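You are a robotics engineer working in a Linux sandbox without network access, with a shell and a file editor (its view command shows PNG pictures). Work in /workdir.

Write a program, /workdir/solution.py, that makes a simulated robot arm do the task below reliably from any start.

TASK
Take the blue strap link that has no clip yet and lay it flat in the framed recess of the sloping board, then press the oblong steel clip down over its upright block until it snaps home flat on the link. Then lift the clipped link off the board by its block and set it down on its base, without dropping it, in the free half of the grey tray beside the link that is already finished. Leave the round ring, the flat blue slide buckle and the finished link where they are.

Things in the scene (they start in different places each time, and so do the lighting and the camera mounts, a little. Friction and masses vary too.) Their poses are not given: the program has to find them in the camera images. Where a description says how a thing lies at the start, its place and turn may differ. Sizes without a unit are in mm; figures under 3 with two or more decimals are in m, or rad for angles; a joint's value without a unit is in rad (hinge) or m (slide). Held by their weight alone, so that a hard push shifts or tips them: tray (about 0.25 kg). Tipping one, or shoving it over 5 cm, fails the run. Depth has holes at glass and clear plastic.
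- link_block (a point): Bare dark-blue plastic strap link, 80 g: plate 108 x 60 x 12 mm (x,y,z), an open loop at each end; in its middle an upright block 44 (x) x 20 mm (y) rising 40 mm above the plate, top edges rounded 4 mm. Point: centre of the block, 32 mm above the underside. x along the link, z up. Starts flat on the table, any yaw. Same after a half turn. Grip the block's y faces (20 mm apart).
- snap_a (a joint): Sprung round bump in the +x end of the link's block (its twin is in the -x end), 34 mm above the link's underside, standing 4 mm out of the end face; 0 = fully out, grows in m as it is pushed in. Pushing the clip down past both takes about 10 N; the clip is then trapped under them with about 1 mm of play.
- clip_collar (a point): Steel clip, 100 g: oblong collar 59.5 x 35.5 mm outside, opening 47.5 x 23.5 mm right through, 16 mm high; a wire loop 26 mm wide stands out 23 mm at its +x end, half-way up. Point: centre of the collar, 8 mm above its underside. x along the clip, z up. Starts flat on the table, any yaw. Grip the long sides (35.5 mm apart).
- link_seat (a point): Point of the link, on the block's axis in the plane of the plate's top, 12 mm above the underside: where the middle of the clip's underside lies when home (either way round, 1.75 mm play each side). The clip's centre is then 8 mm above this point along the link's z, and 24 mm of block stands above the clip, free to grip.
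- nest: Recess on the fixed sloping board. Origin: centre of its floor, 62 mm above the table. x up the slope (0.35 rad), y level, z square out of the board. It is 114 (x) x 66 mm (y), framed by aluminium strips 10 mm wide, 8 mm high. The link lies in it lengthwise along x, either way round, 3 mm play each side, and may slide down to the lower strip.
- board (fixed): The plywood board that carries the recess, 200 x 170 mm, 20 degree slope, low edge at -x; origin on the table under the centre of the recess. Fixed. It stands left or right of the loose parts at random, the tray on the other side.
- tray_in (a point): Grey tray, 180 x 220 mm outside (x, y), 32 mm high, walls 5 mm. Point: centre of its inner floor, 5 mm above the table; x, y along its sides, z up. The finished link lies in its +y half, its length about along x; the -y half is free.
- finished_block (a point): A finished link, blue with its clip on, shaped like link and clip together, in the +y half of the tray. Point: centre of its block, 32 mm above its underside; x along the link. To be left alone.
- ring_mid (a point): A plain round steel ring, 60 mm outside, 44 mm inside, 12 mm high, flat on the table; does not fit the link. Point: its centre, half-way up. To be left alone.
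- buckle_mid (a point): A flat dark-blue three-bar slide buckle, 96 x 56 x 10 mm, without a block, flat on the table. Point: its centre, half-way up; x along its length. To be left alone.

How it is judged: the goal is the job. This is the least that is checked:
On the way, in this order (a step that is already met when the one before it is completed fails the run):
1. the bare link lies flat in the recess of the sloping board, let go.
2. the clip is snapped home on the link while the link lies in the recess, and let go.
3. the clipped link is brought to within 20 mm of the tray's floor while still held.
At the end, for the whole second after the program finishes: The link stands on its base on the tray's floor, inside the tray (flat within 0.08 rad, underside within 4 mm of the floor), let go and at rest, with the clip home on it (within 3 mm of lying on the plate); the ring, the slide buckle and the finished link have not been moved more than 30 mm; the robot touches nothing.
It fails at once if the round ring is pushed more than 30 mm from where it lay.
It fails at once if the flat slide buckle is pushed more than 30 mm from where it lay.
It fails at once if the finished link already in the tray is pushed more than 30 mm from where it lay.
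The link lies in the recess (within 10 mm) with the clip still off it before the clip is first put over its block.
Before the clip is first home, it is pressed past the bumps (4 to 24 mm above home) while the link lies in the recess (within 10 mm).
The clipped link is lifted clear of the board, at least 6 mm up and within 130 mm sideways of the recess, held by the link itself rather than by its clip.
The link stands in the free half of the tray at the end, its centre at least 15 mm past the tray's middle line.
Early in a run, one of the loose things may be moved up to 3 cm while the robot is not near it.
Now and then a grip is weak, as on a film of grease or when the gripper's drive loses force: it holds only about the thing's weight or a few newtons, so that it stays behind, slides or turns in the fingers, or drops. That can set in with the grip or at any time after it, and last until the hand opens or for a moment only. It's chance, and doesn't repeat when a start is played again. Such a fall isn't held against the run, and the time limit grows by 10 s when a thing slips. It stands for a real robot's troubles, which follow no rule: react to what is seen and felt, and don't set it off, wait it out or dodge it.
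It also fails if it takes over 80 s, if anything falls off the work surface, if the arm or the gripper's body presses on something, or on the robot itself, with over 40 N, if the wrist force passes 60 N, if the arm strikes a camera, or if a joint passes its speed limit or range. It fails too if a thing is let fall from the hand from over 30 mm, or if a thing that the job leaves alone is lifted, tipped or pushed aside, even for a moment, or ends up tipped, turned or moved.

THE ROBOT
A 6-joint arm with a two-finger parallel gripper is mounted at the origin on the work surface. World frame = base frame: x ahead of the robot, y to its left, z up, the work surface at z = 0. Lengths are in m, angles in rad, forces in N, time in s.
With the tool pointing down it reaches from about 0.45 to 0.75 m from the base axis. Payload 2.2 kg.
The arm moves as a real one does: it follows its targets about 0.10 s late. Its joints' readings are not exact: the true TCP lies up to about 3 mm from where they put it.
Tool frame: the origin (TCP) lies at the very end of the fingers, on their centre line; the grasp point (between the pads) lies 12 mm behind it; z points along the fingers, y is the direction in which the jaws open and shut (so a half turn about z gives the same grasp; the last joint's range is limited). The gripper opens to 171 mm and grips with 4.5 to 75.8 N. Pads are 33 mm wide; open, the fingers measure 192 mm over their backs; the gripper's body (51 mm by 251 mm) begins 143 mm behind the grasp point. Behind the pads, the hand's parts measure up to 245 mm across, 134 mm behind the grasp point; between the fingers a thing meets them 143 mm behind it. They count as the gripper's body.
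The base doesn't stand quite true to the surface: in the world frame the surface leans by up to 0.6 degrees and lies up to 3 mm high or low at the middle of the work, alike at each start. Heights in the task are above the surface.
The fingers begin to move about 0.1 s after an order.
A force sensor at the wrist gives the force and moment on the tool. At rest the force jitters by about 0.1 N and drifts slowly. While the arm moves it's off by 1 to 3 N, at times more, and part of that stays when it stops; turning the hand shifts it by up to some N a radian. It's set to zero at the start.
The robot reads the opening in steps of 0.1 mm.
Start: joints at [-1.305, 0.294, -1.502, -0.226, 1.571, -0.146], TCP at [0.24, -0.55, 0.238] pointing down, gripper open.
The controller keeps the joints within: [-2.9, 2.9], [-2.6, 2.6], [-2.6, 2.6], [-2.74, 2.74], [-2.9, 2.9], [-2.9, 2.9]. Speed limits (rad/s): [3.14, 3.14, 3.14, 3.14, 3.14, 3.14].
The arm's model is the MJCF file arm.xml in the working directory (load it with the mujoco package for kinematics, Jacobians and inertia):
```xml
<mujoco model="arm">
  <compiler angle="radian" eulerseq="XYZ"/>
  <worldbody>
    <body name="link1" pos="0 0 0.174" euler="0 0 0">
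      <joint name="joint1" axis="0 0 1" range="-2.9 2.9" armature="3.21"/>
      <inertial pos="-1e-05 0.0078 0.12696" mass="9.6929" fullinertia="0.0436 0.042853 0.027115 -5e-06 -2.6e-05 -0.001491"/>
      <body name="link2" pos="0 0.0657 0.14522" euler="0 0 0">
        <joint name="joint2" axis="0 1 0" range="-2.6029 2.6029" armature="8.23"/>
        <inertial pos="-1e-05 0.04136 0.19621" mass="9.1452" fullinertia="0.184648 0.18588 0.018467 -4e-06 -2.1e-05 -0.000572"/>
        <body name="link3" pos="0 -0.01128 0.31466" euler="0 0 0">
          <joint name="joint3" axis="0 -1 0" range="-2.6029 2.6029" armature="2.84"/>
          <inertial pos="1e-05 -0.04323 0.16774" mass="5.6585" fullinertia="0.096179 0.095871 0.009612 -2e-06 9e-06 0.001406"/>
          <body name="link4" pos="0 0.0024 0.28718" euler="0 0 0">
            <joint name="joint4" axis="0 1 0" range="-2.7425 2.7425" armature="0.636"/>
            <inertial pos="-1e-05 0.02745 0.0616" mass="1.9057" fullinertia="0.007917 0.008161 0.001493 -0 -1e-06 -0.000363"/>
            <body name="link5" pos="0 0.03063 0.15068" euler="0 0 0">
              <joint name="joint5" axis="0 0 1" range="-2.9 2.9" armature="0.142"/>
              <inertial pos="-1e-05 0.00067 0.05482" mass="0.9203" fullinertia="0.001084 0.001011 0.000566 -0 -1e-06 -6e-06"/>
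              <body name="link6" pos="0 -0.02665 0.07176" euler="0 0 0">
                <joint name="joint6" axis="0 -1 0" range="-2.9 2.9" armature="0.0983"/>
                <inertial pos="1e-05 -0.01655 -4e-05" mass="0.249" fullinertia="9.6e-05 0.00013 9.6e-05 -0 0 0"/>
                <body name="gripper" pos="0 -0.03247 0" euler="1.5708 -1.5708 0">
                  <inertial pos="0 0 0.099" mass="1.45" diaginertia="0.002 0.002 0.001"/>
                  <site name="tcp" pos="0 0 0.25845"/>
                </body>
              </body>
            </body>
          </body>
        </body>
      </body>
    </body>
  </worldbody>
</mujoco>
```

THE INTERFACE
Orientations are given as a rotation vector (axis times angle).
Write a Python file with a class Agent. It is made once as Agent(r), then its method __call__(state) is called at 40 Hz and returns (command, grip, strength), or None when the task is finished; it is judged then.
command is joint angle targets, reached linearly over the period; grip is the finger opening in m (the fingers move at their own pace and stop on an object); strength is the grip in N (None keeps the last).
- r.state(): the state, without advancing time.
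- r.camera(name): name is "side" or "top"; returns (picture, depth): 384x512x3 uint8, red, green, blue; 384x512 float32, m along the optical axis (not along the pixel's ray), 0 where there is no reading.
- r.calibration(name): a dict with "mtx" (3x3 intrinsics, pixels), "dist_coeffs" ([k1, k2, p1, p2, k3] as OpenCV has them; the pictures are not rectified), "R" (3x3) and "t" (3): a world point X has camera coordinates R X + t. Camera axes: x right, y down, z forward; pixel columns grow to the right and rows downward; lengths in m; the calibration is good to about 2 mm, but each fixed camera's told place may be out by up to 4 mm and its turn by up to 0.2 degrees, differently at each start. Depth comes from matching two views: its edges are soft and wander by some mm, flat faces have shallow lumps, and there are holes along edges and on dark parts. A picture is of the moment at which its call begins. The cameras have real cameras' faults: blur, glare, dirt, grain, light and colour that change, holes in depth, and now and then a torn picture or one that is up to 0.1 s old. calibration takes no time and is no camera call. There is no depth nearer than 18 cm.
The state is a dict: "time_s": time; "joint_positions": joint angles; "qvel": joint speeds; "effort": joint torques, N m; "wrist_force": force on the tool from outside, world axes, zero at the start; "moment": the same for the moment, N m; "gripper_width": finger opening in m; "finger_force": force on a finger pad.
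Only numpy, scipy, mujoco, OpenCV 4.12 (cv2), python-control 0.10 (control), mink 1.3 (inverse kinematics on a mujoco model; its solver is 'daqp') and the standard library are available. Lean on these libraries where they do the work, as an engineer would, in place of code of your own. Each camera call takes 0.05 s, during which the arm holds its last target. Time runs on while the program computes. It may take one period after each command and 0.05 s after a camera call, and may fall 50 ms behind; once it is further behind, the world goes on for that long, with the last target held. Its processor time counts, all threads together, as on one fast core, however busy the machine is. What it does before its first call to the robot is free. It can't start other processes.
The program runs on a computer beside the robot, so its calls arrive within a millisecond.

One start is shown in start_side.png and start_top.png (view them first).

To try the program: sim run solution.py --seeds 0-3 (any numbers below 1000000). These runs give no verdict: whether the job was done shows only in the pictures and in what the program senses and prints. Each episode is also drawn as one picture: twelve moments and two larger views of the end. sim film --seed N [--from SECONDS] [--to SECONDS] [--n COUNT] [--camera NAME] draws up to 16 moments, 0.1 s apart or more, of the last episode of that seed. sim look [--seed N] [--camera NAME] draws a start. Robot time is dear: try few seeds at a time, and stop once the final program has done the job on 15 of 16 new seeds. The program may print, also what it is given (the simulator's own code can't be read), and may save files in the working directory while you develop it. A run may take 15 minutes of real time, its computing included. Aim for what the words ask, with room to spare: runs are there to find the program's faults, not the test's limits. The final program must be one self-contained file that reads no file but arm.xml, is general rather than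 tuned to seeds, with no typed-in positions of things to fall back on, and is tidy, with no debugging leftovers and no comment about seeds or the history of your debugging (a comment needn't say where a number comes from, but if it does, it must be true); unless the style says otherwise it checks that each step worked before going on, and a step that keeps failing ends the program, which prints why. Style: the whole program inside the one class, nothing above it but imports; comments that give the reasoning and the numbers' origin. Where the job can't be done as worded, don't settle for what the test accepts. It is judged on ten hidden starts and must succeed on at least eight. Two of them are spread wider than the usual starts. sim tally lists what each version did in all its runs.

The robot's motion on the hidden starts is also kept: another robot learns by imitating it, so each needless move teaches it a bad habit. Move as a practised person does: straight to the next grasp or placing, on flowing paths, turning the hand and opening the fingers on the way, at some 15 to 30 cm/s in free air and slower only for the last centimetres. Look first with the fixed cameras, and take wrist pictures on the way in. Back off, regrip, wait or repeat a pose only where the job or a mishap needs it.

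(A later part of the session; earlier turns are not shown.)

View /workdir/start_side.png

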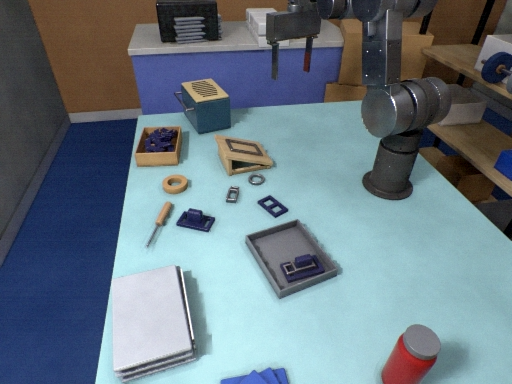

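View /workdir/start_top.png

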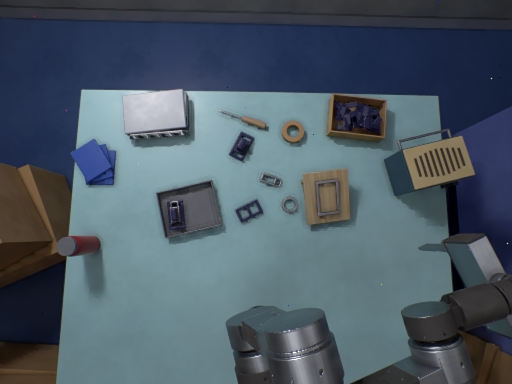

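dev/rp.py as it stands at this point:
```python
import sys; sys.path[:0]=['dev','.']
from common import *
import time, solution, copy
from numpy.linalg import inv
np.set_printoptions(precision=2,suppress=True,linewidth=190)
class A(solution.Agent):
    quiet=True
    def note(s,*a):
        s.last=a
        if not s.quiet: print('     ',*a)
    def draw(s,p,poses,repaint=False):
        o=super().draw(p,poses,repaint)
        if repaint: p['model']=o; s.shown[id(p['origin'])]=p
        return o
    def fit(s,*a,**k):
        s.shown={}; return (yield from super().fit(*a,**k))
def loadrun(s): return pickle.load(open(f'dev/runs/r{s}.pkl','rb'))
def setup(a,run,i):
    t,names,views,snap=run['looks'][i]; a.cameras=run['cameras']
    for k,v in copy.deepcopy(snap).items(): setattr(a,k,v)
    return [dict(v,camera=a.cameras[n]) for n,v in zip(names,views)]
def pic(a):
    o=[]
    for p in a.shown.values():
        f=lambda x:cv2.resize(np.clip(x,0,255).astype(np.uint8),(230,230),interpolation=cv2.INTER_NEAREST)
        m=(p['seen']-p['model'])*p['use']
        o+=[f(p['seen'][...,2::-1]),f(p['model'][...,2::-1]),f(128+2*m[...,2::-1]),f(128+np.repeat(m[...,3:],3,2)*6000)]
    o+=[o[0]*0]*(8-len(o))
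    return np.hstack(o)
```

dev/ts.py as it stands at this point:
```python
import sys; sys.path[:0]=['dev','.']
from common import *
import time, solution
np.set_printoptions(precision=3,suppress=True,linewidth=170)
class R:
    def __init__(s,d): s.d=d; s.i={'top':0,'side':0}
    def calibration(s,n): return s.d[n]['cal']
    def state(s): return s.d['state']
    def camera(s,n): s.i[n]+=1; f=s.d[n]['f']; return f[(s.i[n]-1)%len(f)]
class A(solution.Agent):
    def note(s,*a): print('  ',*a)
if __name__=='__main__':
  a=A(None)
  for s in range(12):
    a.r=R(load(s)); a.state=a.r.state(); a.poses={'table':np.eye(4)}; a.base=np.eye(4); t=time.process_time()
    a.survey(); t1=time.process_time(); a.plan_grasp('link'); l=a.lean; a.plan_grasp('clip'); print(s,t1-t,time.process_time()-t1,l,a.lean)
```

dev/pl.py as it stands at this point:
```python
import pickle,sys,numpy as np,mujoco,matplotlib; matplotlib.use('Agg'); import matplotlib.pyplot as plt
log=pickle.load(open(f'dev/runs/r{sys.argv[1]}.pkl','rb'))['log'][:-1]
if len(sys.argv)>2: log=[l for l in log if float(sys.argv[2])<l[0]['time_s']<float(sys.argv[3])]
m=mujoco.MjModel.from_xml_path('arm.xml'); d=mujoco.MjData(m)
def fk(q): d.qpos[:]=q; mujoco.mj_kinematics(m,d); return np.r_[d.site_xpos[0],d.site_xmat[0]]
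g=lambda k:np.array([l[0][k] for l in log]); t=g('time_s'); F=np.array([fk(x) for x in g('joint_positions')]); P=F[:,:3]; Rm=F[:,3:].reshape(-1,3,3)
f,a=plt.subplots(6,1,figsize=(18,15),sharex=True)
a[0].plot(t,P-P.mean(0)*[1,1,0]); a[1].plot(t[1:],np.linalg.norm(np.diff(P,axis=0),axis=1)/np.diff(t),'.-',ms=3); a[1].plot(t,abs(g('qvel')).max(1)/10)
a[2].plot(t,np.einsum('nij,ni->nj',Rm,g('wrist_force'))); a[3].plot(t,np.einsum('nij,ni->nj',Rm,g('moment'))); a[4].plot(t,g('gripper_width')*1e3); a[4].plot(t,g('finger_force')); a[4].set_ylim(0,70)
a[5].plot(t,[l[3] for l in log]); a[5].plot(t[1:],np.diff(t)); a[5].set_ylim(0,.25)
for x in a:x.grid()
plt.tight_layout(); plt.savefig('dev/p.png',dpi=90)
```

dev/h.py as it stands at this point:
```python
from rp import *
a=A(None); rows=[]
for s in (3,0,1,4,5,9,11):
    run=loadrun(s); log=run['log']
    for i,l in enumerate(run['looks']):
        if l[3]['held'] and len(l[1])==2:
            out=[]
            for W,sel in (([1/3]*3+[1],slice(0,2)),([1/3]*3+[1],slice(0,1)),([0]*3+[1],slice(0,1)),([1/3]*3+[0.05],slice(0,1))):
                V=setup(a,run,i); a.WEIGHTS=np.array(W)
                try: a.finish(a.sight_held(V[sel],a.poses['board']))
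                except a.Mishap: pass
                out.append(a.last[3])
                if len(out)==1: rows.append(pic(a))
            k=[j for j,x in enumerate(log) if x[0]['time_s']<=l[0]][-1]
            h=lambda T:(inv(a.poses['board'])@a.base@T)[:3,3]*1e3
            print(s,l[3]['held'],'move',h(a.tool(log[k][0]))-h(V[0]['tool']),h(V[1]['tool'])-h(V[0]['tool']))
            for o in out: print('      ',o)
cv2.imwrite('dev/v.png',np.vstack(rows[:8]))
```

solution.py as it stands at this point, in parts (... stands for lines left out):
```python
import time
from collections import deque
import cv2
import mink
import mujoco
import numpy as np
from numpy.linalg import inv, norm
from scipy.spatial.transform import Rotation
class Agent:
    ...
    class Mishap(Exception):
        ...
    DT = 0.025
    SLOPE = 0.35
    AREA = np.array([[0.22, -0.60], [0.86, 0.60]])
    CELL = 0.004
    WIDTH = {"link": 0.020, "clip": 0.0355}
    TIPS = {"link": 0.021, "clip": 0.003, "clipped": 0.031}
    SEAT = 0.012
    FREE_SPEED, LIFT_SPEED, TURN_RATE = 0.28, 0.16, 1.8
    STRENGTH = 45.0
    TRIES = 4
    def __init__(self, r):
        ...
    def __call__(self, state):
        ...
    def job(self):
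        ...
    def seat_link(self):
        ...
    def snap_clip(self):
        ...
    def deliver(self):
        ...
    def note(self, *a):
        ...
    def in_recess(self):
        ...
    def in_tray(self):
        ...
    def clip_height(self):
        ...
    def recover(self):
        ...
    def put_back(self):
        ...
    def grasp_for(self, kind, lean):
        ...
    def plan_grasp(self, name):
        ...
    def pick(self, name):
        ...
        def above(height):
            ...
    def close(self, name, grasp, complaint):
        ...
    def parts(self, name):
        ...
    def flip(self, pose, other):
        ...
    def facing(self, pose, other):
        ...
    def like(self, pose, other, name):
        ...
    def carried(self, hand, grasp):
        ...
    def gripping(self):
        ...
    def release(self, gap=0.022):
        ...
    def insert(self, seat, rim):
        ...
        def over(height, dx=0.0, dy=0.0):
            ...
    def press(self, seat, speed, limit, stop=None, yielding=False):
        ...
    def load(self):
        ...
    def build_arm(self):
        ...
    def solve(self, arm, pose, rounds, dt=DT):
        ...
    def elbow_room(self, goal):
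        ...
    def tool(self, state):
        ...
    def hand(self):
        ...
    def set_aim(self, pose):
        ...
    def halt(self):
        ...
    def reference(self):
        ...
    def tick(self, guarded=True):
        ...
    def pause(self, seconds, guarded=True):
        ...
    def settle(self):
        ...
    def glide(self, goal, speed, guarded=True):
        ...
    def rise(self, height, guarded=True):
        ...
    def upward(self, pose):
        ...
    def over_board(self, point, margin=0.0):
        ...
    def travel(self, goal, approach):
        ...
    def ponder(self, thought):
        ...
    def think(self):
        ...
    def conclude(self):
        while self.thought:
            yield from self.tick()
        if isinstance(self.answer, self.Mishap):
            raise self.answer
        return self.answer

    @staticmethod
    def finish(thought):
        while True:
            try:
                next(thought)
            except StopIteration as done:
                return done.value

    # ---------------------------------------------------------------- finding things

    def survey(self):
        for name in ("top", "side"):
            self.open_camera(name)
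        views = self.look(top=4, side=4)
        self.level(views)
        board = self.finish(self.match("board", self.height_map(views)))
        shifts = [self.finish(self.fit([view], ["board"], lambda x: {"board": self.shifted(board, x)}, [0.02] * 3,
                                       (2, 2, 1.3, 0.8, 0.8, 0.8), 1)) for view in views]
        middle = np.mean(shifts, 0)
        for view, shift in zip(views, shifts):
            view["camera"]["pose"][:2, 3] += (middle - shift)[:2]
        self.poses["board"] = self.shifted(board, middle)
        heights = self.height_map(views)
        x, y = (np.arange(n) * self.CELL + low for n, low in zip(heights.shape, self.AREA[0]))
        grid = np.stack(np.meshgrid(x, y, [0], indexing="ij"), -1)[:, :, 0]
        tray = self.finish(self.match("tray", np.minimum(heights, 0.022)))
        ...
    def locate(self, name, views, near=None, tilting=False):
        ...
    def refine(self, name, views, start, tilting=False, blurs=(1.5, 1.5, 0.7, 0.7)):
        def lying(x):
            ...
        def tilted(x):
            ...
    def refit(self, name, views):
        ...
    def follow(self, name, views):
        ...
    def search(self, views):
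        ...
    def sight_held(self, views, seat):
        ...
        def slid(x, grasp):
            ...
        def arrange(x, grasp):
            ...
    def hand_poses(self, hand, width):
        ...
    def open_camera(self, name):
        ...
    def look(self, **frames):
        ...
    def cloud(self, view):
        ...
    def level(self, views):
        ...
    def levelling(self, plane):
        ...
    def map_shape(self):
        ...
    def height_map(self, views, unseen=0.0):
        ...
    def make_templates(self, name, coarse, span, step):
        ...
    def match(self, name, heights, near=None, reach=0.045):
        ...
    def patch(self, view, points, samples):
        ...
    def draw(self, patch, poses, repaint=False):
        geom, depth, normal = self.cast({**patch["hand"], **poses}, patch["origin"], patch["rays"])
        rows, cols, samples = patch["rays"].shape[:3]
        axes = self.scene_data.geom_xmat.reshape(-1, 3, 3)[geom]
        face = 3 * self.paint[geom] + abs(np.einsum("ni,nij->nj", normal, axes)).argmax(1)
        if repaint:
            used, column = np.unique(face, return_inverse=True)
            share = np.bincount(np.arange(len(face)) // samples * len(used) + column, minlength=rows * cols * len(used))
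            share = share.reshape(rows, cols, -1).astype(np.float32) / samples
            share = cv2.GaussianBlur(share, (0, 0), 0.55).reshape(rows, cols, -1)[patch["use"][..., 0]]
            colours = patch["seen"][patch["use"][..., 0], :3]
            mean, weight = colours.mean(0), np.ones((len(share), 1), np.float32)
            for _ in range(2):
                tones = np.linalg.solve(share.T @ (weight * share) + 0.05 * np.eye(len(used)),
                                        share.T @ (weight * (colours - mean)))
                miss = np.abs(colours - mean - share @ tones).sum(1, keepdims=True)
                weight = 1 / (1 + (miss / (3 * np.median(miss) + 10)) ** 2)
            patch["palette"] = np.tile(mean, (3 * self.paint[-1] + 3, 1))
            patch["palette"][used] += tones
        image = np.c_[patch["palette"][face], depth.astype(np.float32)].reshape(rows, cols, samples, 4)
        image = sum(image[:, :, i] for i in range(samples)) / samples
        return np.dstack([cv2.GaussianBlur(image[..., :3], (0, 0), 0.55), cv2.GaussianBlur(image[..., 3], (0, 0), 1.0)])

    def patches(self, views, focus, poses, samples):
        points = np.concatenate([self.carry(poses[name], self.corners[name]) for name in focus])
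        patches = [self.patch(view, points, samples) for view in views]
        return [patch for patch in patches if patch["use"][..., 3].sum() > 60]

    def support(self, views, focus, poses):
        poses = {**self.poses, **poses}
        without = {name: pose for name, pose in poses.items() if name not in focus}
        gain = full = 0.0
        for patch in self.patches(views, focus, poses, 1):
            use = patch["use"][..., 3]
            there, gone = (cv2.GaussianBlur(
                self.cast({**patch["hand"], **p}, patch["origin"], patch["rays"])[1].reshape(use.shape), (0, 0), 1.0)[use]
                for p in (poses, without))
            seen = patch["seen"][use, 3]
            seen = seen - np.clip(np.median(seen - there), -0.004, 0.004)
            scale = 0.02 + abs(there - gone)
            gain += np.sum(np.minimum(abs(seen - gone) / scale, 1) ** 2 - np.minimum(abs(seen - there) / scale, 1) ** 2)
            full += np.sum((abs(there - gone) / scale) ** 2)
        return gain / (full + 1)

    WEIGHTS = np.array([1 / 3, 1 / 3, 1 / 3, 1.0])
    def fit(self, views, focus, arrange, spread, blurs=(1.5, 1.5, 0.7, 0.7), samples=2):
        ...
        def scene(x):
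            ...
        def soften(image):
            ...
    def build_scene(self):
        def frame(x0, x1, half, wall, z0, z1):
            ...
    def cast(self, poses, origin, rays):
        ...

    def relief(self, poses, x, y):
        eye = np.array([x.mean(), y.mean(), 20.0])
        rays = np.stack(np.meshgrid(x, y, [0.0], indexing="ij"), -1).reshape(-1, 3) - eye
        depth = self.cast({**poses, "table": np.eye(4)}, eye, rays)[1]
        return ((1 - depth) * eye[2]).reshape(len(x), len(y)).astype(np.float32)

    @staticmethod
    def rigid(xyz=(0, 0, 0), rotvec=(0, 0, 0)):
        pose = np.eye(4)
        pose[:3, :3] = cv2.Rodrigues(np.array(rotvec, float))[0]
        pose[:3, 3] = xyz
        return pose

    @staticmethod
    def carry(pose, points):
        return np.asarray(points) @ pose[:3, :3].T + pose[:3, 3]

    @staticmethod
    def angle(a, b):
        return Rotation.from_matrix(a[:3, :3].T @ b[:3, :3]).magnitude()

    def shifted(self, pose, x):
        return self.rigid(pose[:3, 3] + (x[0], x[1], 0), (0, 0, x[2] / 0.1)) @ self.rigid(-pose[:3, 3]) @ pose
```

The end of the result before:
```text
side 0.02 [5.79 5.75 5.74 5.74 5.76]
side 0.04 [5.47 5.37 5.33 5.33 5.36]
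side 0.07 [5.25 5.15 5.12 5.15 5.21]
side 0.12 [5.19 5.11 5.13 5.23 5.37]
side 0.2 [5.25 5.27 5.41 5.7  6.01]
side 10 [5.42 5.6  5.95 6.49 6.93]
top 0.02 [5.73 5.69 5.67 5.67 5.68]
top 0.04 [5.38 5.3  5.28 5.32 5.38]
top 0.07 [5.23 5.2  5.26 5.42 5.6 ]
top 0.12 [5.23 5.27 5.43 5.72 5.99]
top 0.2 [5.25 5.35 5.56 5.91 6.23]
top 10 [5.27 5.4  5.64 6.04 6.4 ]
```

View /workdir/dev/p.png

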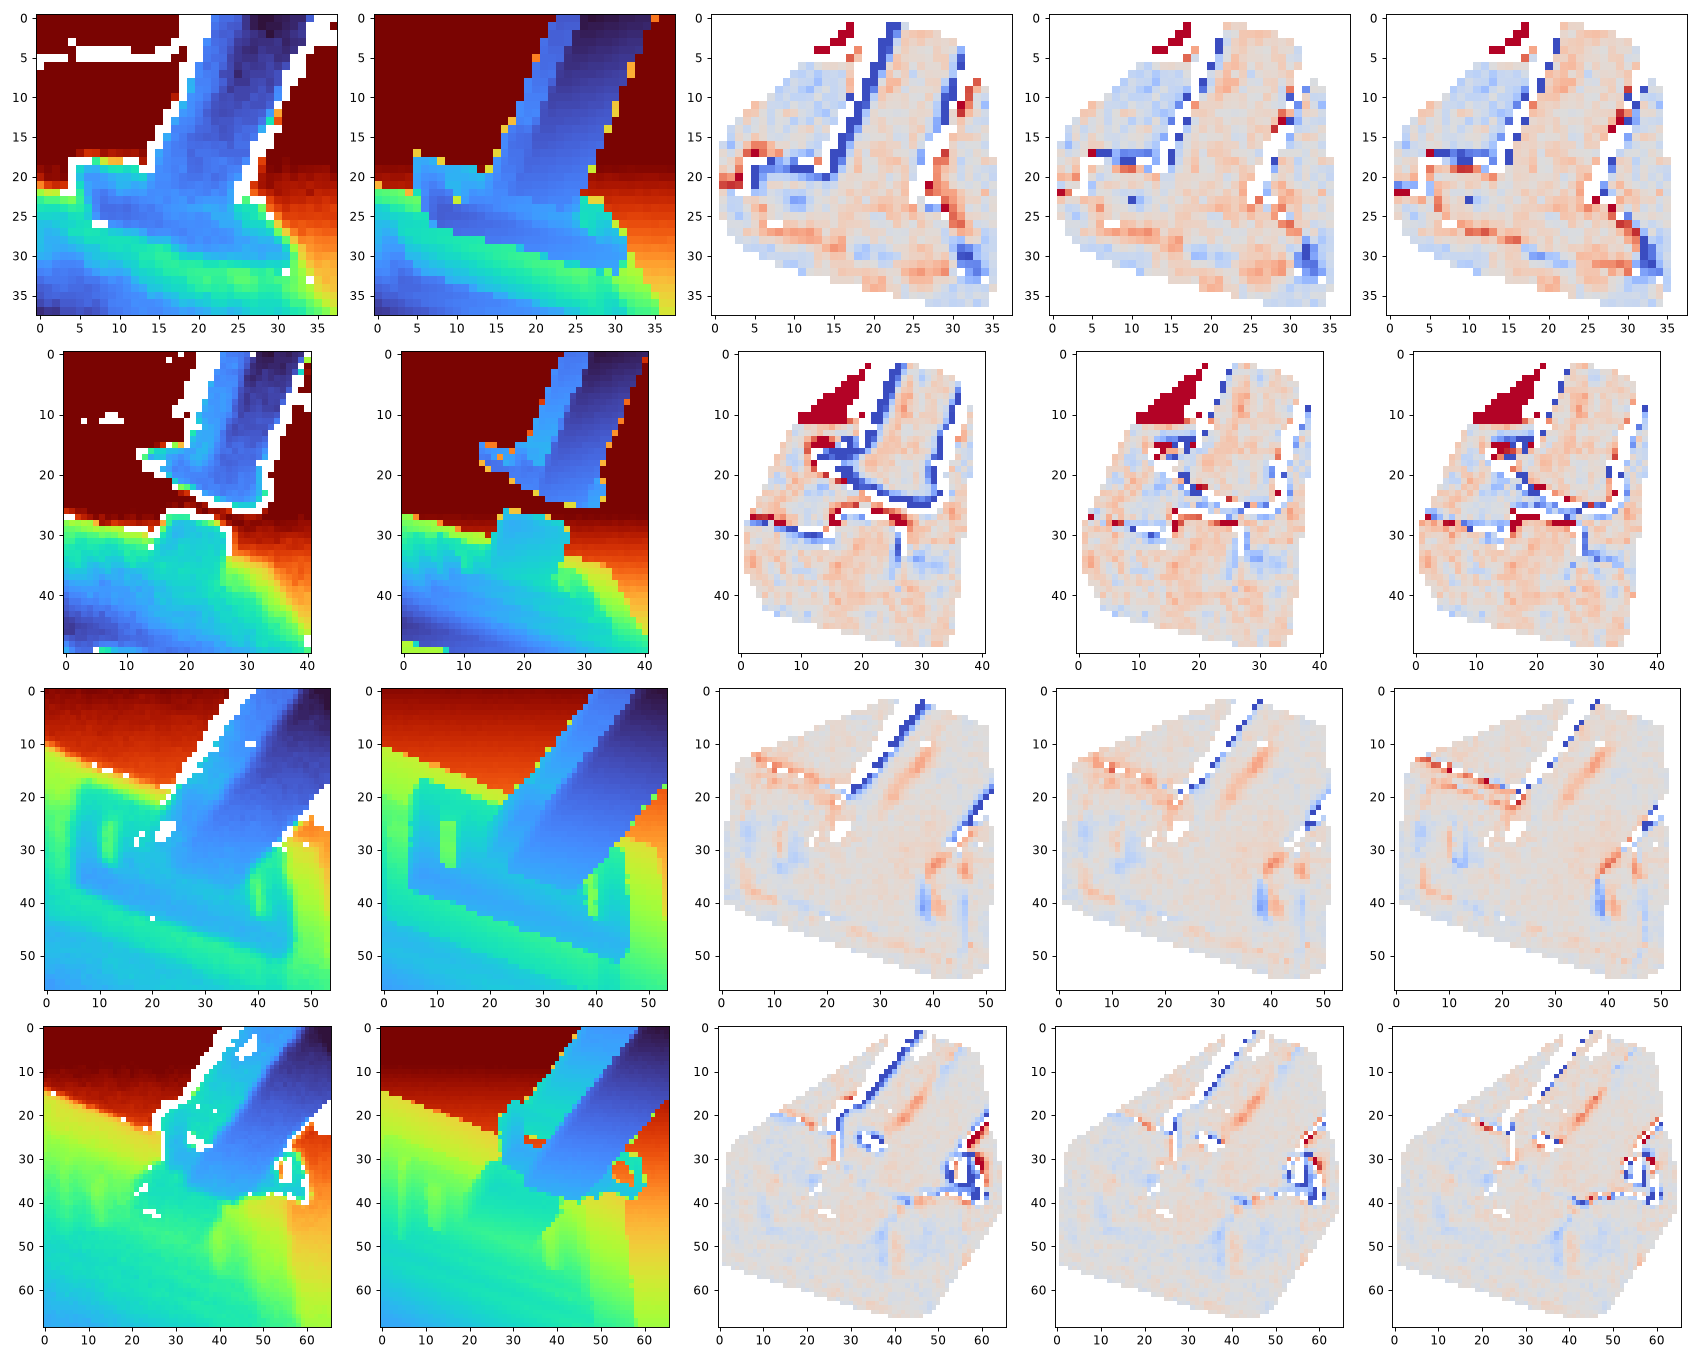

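```bash
cd /workdir; python - <<'E'
s=open('solution.py').read()
s=s.replace('cv2.GaussianBlur(image[..., 3], (0, 0), 1.0)])','self.as_sensed(image[..., 3])])')
i=s.index('    def support('); j=s.index('    WEIGHTS =')
s=s[:i]+'''    @staticmethod
    def as_sensed(depth):
        return cv2.bilateralFilter(depth.astype(np.float32), 5, 0.08, 1.0)

    def support(self, views, focus, poses):
        poses = {**self.poses, **poses}
        without = {name: pose for name, pose in poses.items() if name not in focus}
        unexplained = expected = 0.0
        for patch in self.patches(views, focus, poses, 2):
            use, seen = patch["use"][..., 3], patch["seen"][..., 3]
            there, gone = (self.as_sensed(self.cast({**patch["hand"], **p}, patch["origin"], patch["rays"])[1]
                                          .reshape(*use.shape, 2).mean(2)) for p in (poses, without))
            miss = seen - there - np.clip(np.median((seen - there)[use]), -0.004, 0.004)
            miss, signal = (cv2.GaussianBlur(np.clip(d, -0.03, 0.03) * use, (0, 0), 0.8) for d in (miss, there - gone))
            near = cv2.dilate((abs(signal) > 0.002).astype(np.uint8), np.ones((3, 3))) > 0
            unexplained += np.sum(miss[near] ** 2)
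            expected += np.sum(signal ** 2)
        return (expected - unexplained) / (expected + 1e-3)

'''+s[j:]
open('solution.py','w').write(s)
E
cat > dev/sp.py <<'E'
from rp import *
import ts
a=A(None)
for s in range(12):
    a.r=ts.R(load(s)); a.state=a.r.state(); a.poses={'table':np.eye(4)}; a.base=np.eye(4)
    a.survey(); o=[a.support(a.look(top=4,side=4),[n],a.poses) for n in('board','tray')]
    print(s,np.array(o),end=' ')
    for fr in(dict(top=4,side=4),dict(side=1)):
        V=a.look(**fr); o=[a.support(V,[n],a.poses) for n in('link','clip')]
        o.append(a.finish(a.refine('link',V,a.poses['link']@a.rigid(rotvec=(0,0,1.2))))[1])
        o.append(a.finish(a.refine('clip',V,a.poses['clip']@a.rigid((.01,0,0),rotvec=(0,0,3.14))))[1])
        h=(a.height_map(a.look(top=4,side=4),a.ground)-a.ground)*a.open_ground; P=a.poses.pop('clip'); 
        def blank(P):
            i,j=((P[:2,3]-a.AREA[0])/a.CELL).astype(int); h[max(0,i-12):i+12,max(0,j-12):j+12]=0
        blank(P); f=[]
        for k in range(3):
            Q=a.finish(a.match('clip',h)); blank(Q); f.append(a.finish(a.refine('clip',V,Q))[1])
        a.poses['clip']=P
        print('| true',np.array(o[:2]),'turned',np.array(o[2:]),'false',np.array(f),end=' ')
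    print()
E
export OMP_NUM_THREADS=1 OPENBLAS_NUM_THREADS=1; python dev/sp.py; sed -i 's/out.append(a.last\[3\])/out.append(np.r_[a.last[3],a.last[2]])/; s/^            for o in out.*/            for o in out[:2]: print("      ",o)/' dev/h.py; python dev/h.py
```

```text
0 [0.986 0.57 ] | true [0.967 0.94 ] turned [0.567 0.875] false [ 0.683  0.621 -0.582] | true [0.936 0.916] turned [0.561 0.732] false [ 0.689  0.626 -0.567] 
1 [0.94  0.508] | true [0.964 0.914] turned [0.485 0.747] false [0.68  0.672 0.595] | true [0.951 0.867] turned [0.479 0.722] false [0.641 0.671 0.565] 
2 [0.982 0.541] | true [0.96  0.913] turned [0.718 0.826] false [0.732 0.674 0.564] | true [0.934 0.877] turned [0.762 0.756] false [0.782 0.639 0.575] 
3 [0.948 0.522] | true [0.963 0.902] turned [0.583 0.758] false [0.631 0.645 0.699] | true [0.946 0.899] turned [0.532 0.749] false [0.578 0.7   0.555] 
3 link move [ 0.03 -0.44  1.2 ] [ 0.16  0.2  -0.32]
       [0.94 0.43 3.56 0.47 3.05 0.03 0.92]
       [-0.47 -3.52  2.22  0.76  1.91  0.64  0.9 ]
3 clip move [ 0.02 -0.3   1.2 ] [ 0.25  0.05 -0.25]
       [-0.06 -0.21  0.12 -1.1  -0.18  0.47 -1.04  0.77]
       [-0.38  0.01 -0.02  0.26 -0.4  -0.01 -1.47  0.59]
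0 link move [-0.17 -0.08  0.65] [0.38 0.3  0.22]
       [ 0.59  2.38  2.5   1.93  1.38 -0.11  0.97]
       [-0.04  1.38  1.23  1.91  0.99 -0.07  0.96]
0 clip move [-0.37 -0.21  0.59] [0.52 0.5  0.47]
       [-0.49 -0.19 -0.88 -0.45 -1.59  0.02  0.39  0.89]
       [-0.86 -0.75 -1.33 -0.38 -1.6   0.03  0.72  0.89]
1 link move [-1.01  0.51 -0.15] [ 0.96 -0.55  0.69]
       [-0.48  2.21 -0.83  0.91  0.13 -0.1   0.91]
       [-2.82 -0.43 -1.51 -0.94  0.82 -0.08  0.89]
1 clip move [-0.42  0.2   0.37] [ 0.48 -0.37  0.45]
       [-1.04 -0.14 -0.56 -0.26 -0.56  0.22 -2.38  0.67]
       [-2.03 -0.05 -0.45 -0.9  -0.31  3.36 -3.03  0.37]
4 link move [-0.41 -0.19  0.47] [0.6  0.54 0.56]
       [-1.91 -0.56  2.71  0.98  1.29 -0.04  0.96]
       [-2.41 -1.21  1.18  1.36  0.35 -0.23  0.97]
5 link move [ 0.41 -0.54  1.43] [-0.26  0.45 -0.67]
       [ 0.01  0.57  1.39  0.15  2.06 -0.32  0.91]
       [-0.16 -1.68  0.41  0.45  1.38 -0.31  0.87]
5 clip move [ 0.02 -0.12  1.13] [ 0.21  0.03 -0.33]
       [-0.04 -0.12  0.07 -0.83  1.45  0.31  1.09  0.76]
       [ 0.31 -0.08 -0.28 -0.19  0.45 -0.15  0.86  0.51]
9 link move [-0.3   0.03  0.66] [ 0.48 -0.29  0.2 ]
       [ 4.21  1.76 -1.06 -2.97  1.11 -0.17  0.93]
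       [ 2.18 -0.04 -1.16 -2.74  1.36 -0.34  0.88]
9 clip move [-0.27  0.14  0.64] [ 0.5  -0.51  0.39]
       [-0.09 -0.08 -0.22  2.16  1.21 -0.   -2.09  0.74]
       [-0.85  0.08 -0.33  0.62  0.4  -0.26 -3.53  0.53]
11 link move [-0.33 -0.13  0.45] [0.4  0.4  0.35]
       [ 0.09 -1.37  6.79  2.18  4.98 -0.84  0.96]
       [-0.7  -2.72  4.96  2.26  4.35 -0.96  0.98]
11 clip move [-0.23 -0.2   0.44] [0.35 0.4  0.41]
       [ 0.03 -0.15  0.4  -1.1  -1.01  0.19 -1.18  0.86]
       [-0.19 -0.47  0.22 -1.39 -0.74  0.16 -1.27  0.86]
Traceback (most recent call last):
  File "/workdir/dev/sp.py", line 6, in <module>
    a.survey(); o=[a.support(a.look(top=4,side=4),[n],a.poses) for n in('board','tray')]
    ~~~~~~~~^^
  File "/workdir/solution.py", line 498, in survey
    raise self.Mishap(f"the {name} is not to be seen")
solution.Agent.Mishap: the tray is not to be seen
```

```bash
cd /workdir; python dev/pl.py 5 3.5 6; cp dev/p.png dev/p1.png; cat > dev/tb.py <<'E'
from rp import *
a=A(None)
for s,t0,t1 in((0,11.1,11.8),(3,11.2,11.9),(5,4.2,5.4)):
  for l in loadrun(s)['log']:
    if t0<l[0]['time_s']<t1 and l[1] is not None: print(s,round(l[0]['time_s'],3),(l[5]@a.tool(l[0]))[:3,3]*1e3,(l[5]@a.tool({'joint_positions':l[1]}))[:3,3]*1e3,l[0]['wrist_force'],round(l[0]['gripper_width']*1e3,1),round(l[0]['finger_force'],1))
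E
python dev/tb.py
```

```text
0 11.117 [601.09 208.03  21.54] [601.84 208.83  12.94] [-7.94 -5.57 -0.5 ] 53.5 0.0
0 11.142 [601.18 208.09  19.28] [601.84 208.83  11.35] [-8.16 -4.77 -0.09] 53.5 0.0
0 11.167 [601.23 208.21  17.16] [601.84 208.83   9.9 ] [-8.37 -4.16 -0.63] 53.5 0.0
0 11.192 [601.25 208.34  15.2 ] [601.84 208.83   8.58] [-8.17 -4.07 -0.75] 53.5 0.0
0 11.217 [601.28 208.42  13.39] [601.84 208.83   7.42] [-8.17 -3.92 -1.2 ] 53.5 0.0
0 11.242 [601.34 208.43  11.75] [601.84 208.83   6.42] [-7.59 -4.12 -0.35] 53.5 0.0
0 11.267 [601.42 208.41  10.28] [601.84 208.83   5.58] [-7.74 -4.74  0.07] 53.5 0.0
0 11.292 [601.5  208.4    8.96] [601.84 208.83   4.9 ] [-7.82 -5.04 -0.29] 53.5 0.0
0 11.317 [601.57 208.43   7.79] [601.84 208.83   4.35] [-7.82 -5.17 -0.15] 53.5 0.0
0 11.342 [601.61 208.5    6.76] [601.84 208.83   3.92] [-7.57 -4.63 -0.46] 53.5 0.0
0 11.367 [601.62 208.58   5.88] [601.84 208.83   3.58] [-7.65 -4.8  -0.37] 53.5 0.0
0 11.392 [601.64 208.63   5.14] [601.84 208.83   3.33] [-7.58 -4.67 -0.33] 53.5 0.0
0 11.417 [601.67 208.63   4.55] [601.84 208.83   3.17] [-7.55 -5.12 -0.83] 53.5 0.0
0 11.442 [601.73 208.62   4.12] [601.84 208.83   3.07] [-7.43 -4.99 -0.83] 53.5 0.0
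0 11.467 [601.81 208.61   3.82] [601.84 208.83   3.02] [-7.45 -4.83 -0.66] 53.5 0.0
0 11.492 [601.89 208.62   3.71] [601.89 208.62   3.77] [-13.93  -5.11   8.61] 53.5 4.4
0 11.517 [602.07 208.77   3.81] [601.89 208.62   3.97] [-8.1  -5.05  0.12] 53.5 0.0
0 11.542 [602.34 208.99   3.83] [601.89 208.62   4.37] [-6.42 -3.98  0.08] 53.5 0.0
0 11.567 [602.17 208.85   3.73] [601.89 208.62   5.04] [-6.93 -4.56  0.01] 53.5 1.3
0 11.592 [602.16 208.74   3.77] [601.89 208.62   6.04] [-7.79 -4.65 -0.17] 53.5 0.0
0 11.617 [602.2  208.72   3.84] [601.89 208.62   7.37] [-7.07 -4.76  0.35] 53.5 0.0
0 11.642 [601.96 208.68   3.92] [601.89 208.62   9.04] [-7.3  -4.9   0.22] 53.5 0.0
0 11.667 [601.62 208.64   4.14] [601.89 208.62  11.04] [-7.51 -5.1  -0.26] 53.5 0.0
0 11.692 [601.25 208.64   4.61] [601.89 208.62  13.37] [-7.6  -4.99 -0.39] 53.5 0.0
0 11.717 [600.91 208.57   5.42] [601.89 208.62  16.04] [-7.59 -5.15 -0.91] 53.5 0.0
0 11.742 [600.66 208.51   6.67] [601.89 208.62  19.04] [-7.2  -5.73 -1.2 ] 53.5 0.0
0 11.767 [600.55 208.43   8.37] [601.89 208.62  22.37] [-7.69 -5.35 -1.13] 53.5 0.0
0 11.792 [600.51 208.4   10.55] [601.89 208.62  25.97] [-7.85 -5.12 -0.98] 53.5 0.0
3 11.225 [676.84  40.22  14.72] [677.61  40.02   8.58] [-0.56  0.6   0.13] 53.5 0.0
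3 11.25 [676.91  40.19  12.99] [677.61  40.02   7.42] [-0.71  0.76 -0.48] 53.5 0.0
3 11.275 [677.    40.15  11.42] [677.61  40.02   6.42] [-0.47  0.4  -1.01] 53.5 0.0
3 11.3 [677.09  40.13  10.02] [677.61  40.02   5.58] [-0.54  0.04 -1.11] 53.5 0.0
3 11.325 [677.18  40.12   8.75] [677.61  40.02   4.9 ] [-0.73  0.31 -0.7 ] 53.5 0.0
3 11.35 [677.26  40.12   7.63] [677.61  40.02   4.35] [-0.28  0.46 -0.15] 53.5 0.0
3 11.375 [677.32  40.11   6.63] [677.61  40.02   3.92] [ 0.02  0.59 -0.14] 53.5 0.0
3 11.4 [677.35  40.1    5.77] [677.61  40.02   3.58] [-0.28  0.39 -0.97] 53.5 0.0
3 11.425 [677.37  40.09   5.04] [677.61  40.02   3.33] [-0.32  0.18 -0.46] 53.5 0.0
3 11.45 [677.4   40.09   4.47] [677.61  40.02   3.17] [-0.84  0.29 -0.49] 53.5 0.0
3 11.475 [677.45  40.08   4.04] [677.61  40.02   3.07] [-0.68  0.35 -0.63] 53.5 0.0
3 11.5 [677.51  40.07   3.74] [677.61  40.02   3.02] [-0.48  0.3  -0.53] 53.5 0.0
3 11.525 [677.6   40.06   3.56] [677.61  40.02   3.  ] [-0.45  0.31 -0.38] 53.5 0.0
3 11.55 [677.68  40.06   3.47] [677.61  40.02   3.  ] [-0.4   0.22 -0.27] 53.5 0.0
3 11.575 [677.75  40.05   3.44] [677.61  40.02   3.  ] [-0.48  0.32 -0.18] 53.5 0.0
3 11.6 [677.81  40.05   3.45] [677.61  40.02   3.  ] [-0.37  0.12 -0.28] 53.5 0.0
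3 11.625 [677.87  40.04   3.49] [677.61  40.02   3.  ] [-0.34  0.28 -0.3 ] 53.5 0.0
3 11.65 [677.92  40.03   3.54] [677.61  40.02   3.  ] [-0.3   0.09 -0.18] 53.5 0.0
3 11.675 [677.97  40.03   3.6 ] [677.61  40.02   3.  ] [-0.4   0.1  -0.03] 52.6 0.0
3 11.7 [677.99  40.03   3.61] [677.61  40.02   3.  ] [-0.32  0.15  0.01] 50.8 0.0
3 11.725 [677.97  40.02   3.6 ] [677.61  40.02   3.  ] [-0.32  0.25 -0.05] 48.4 0.0
3 11.75 [677.94  40.03   3.56] [677.61  40.02   3.  ] [-0.34  0.16 -0.3 ] 45.6 0.0
3 11.775 [677.91  40.02   3.53] [677.61  40.02   3.  ] [-0.43  0.15 -0.27] 42.8 0.0
3 11.8 [677.9   40.02   3.51] [677.61  40.02   3.  ] [-0.49  0.22 -0.27] 39.8 0.0
3 11.825 [677.93  40.03   3.53] [677.61  40.02   3.  ] [-0.31 -0.23 -0.44] 36.7 0.3
3 11.85 [677.94  40.03   3.53] [677.61  40.02   3.  ] [-0.52  0.21  0.03] 35.4 44.5
3 11.875 [677.94  40.03   3.53] [677.61  40.02   3.  ] [-0.73  0.2   0.51] 35.4 44.4
5 4.225 [ 656.77 -150.93   25.04] [ 657.31 -150.97   23.8 ] [-0.37 -1.54  0.06] 48.0 0.0
5 4.25 [ 656.84 -150.99   24.53] [ 657.31 -150.97   23.63] [-0.42 -1.24  0.24] 48.0 0.0
5 4.275 [ 656.92 -151.07   24.16] [ 657.31 -150.97   23.53] [-0.84 -1.37  0.06] 48.0 0.0
5 4.3 [ 657.03 -151.13   23.93] [ 657.31 -150.97   23.48] [-1.01 -1.69  0.36] 48.0 0.0
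5 4.325 [ 657.15 -151.16   23.8 ] [ 657.31 -150.97   23.47] [-0.67 -1.63  0.39] 48.0 0.0
5 4.35 [ 657.27 -151.17   23.75] [ 657.31 -150.97   23.47] [-0.48 -1.5   0.45] 48.0 0.0
5 4.375 [ 657.37 -151.16   23.76] [ 657.31 -150.97   23.47] [-0.44 -1.68  0.38] 48.0 0.0
5 4.4 [ 657.46 -151.17   23.81] [ 657.31 -150.97   23.47] [-0.44 -1.51  0.45] 48.0 0.0
5 4.425 [ 657.54 -151.19   23.88] [ 657.31 -150.97   23.47] [-0.41 -1.57  0.6 ] 48.0 0.0
5 4.45 [ 657.6  -151.21   23.94] [ 657.31 -150.97   23.47] [-0.51 -1.32  0.68] 48.0 0.0
5 4.475 [ 657.65 -151.22   23.97] [ 657.31 -150.97   23.47] [-0.66 -1.33  0.58] 47.1 0.0
5 4.5 [ 657.64 -151.21   23.96] [ 657.31 -150.97   23.47] [-0.64 -1.48  0.51] 45.2 0.0
5 4.525 [ 657.61 -151.19   23.92] [ 657.31 -150.97   23.47] [-0.84 -1.58  0.61] 42.8 0.0
5 4.55 [ 657.57 -151.16   23.87] [ 657.31 -150.97   23.47] [-0.79 -1.63  0.47] 40.1 0.0
5 4.575 [ 657.54 -151.13   23.84] [ 657.31 -150.97   23.47] [-0.6  -1.5   0.47] 37.2 0.0
5 4.6 [ 657.51 -151.11   23.81] [ 657.31 -150.97   23.47] [-0.67 -1.55  0.42] 34.3 0.0
5 4.625 [ 657.51 -151.1    23.81] [ 657.31 -150.97   23.47] [-0.57 -1.5   0.42] 31.1 0.0
5 4.65 [ 657.51 -151.08   23.81] [ 657.31 -150.97   23.47] [-0.61 -1.58  0.39] 28.1 0.0
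5 4.675 [ 657.5  -151.07   23.8 ] [ 657.31 -150.97   23.47] [-0.58 -1.61  0.44] 24.9 0.0
5 4.7 [ 657.43 -151.26   23.8 ] [ 657.31 -150.97   23.47] [-1.04 -2.63  0.46] 21.7 0.0
5 4.725 [ 657.47 -151.22   23.82] [ 657.31 -150.97   23.47] [-0.59 -1.46  0.8 ] 19.8 44.9
5 4.75 [ 657.46 -151.21   23.83] [ 657.31 -150.97   23.47] [-0.59 -1.59 -0.2 ] 19.8 45.0
5 4.775 [ 657.47 -151.21   23.82] [ 657.31 -150.97   23.53] [-0.95 -1.55  0.95] 19.8 45.0
5 4.8 [ 657.46 -151.19   23.81] [ 657.31 -150.97   23.73] [-0.77 -1.61  0.48] 19.8 45.0
5 4.825 [ 657.47 -151.19   23.81] [ 657.31 -150.97   24.12] [-0.97 -1.51  0.92] 19.8 45.0
5 4.85 [ 657.46 -151.19   23.81] [ 657.31 -150.97   24.77] [-1.   -1.53  1.14] 19.8 45.0
5 4.875 [ 657.47 -151.2    23.81] [ 657.31 -150.97   25.75] [-1.02 -1.65  0.95] 19.8 45.0
5 4.9 [ 657.47 -151.19   23.81] [ 657.31 -150.97   27.05] [-0.9  -1.49  1.19] 19.8 45.0
5 4.925 [ 657.45 -151.21   23.84] [ 657.31 -150.97   28.68] [-0.21 -1.92  0.54] 19.9 25.3
5 4.95 [ 657.2  -151.07   23.84] [ 657.31 -150.97   30.63] [ 0.11 -1.55  0.58] 19.9 12.1
5 4.975 [ 656.54 -150.84   23.88] [ 657.31 -150.97   32.91] [-0.75 -1.35 -0.89] 19.9 9.1
5 5.0 [ 655.66 -150.52   24.06] [ 657.31 -150.97   35.52] [-1.29 -1.29 -1.96] 19.9 8.2
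5 5.025 [ 654.86 -150.21   24.63] [ 657.31 -150.97   38.45] [-1.16 -0.87 -2.27] 19.9 8.0
5 5.05 [ 654.3  -149.98   25.82] [ 657.31 -150.97   41.71] [-1.35 -0.53 -2.96] 19.9 7.9
5 5.075 [ 654.1  -149.91   27.76] [ 657.31 -150.97   45.23] [-1.42  0.15 -2.79] 19.9 7.8
5 5.1 [ 654.29 -149.98   30.43] [ 657.31 -150.97   48.94] [-0.88  0.28 -2.16] 19.9 7.8
5 5.125 [ 654.74 -150.13   33.73] [ 657.21 -151.01   52.77] [ 0.15 -0.76 -1.25] 19.9 7.8
5 5.15 [ 655.32 -150.35   37.53] [ 656.92 -151.15   56.63] [ 0.79 -0.7  -0.95] 19.9 7.8
5 5.175 [ 655.95 -150.57   41.69] [ 656.34 -151.42   60.43] [ 0.27 -1.84 -0.21] 19.9 7.8
5 5.2 [ 656.54 -150.8    46.06] [ 655.38 -151.87   64.17] [ 0.38 -1.88 -0.78] 19.8 7.8
5 5.225 [ 657.04 -151.04   50.52] [ 653.92 -152.55   67.81] [-1.11 -1.3   3.18] 17.4 6.3
5 5.25 [ 657.53 -151.2    55.1 ] [ 657.53 -151.2    55.17] [ 0.   -1.13  1.31] 11.0 0.0
5 5.275 [ 657.66 -151.36   59.5 ] [ 657.53 -151.2    55.37] [ 0.7  -1.31  0.66] 6.6 0.0
5 5.3 [ 657.62 -151.59   63.63] [ 657.53 -151.2    55.77] [-3.24 -1.26 -0.5 ] 3.8 0.0
5 5.325 [ 659.56 -152.58   67.41] [ 657.53 -151.2    56.43] [-4.09 -0.58  3.52] 2.3 0.0
5 5.35 [ 663.1  -153.63   69.66] [ 657.53 -151.2    57.43] [ 2.87 -1.12  8.2 ] 1.4 0.0
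5 5.375 [ 664.29 -153.97   68.93] [ 657.53 -151.2    58.77] [ 2.69 -2.37  8.12] 2.3 0.0
```

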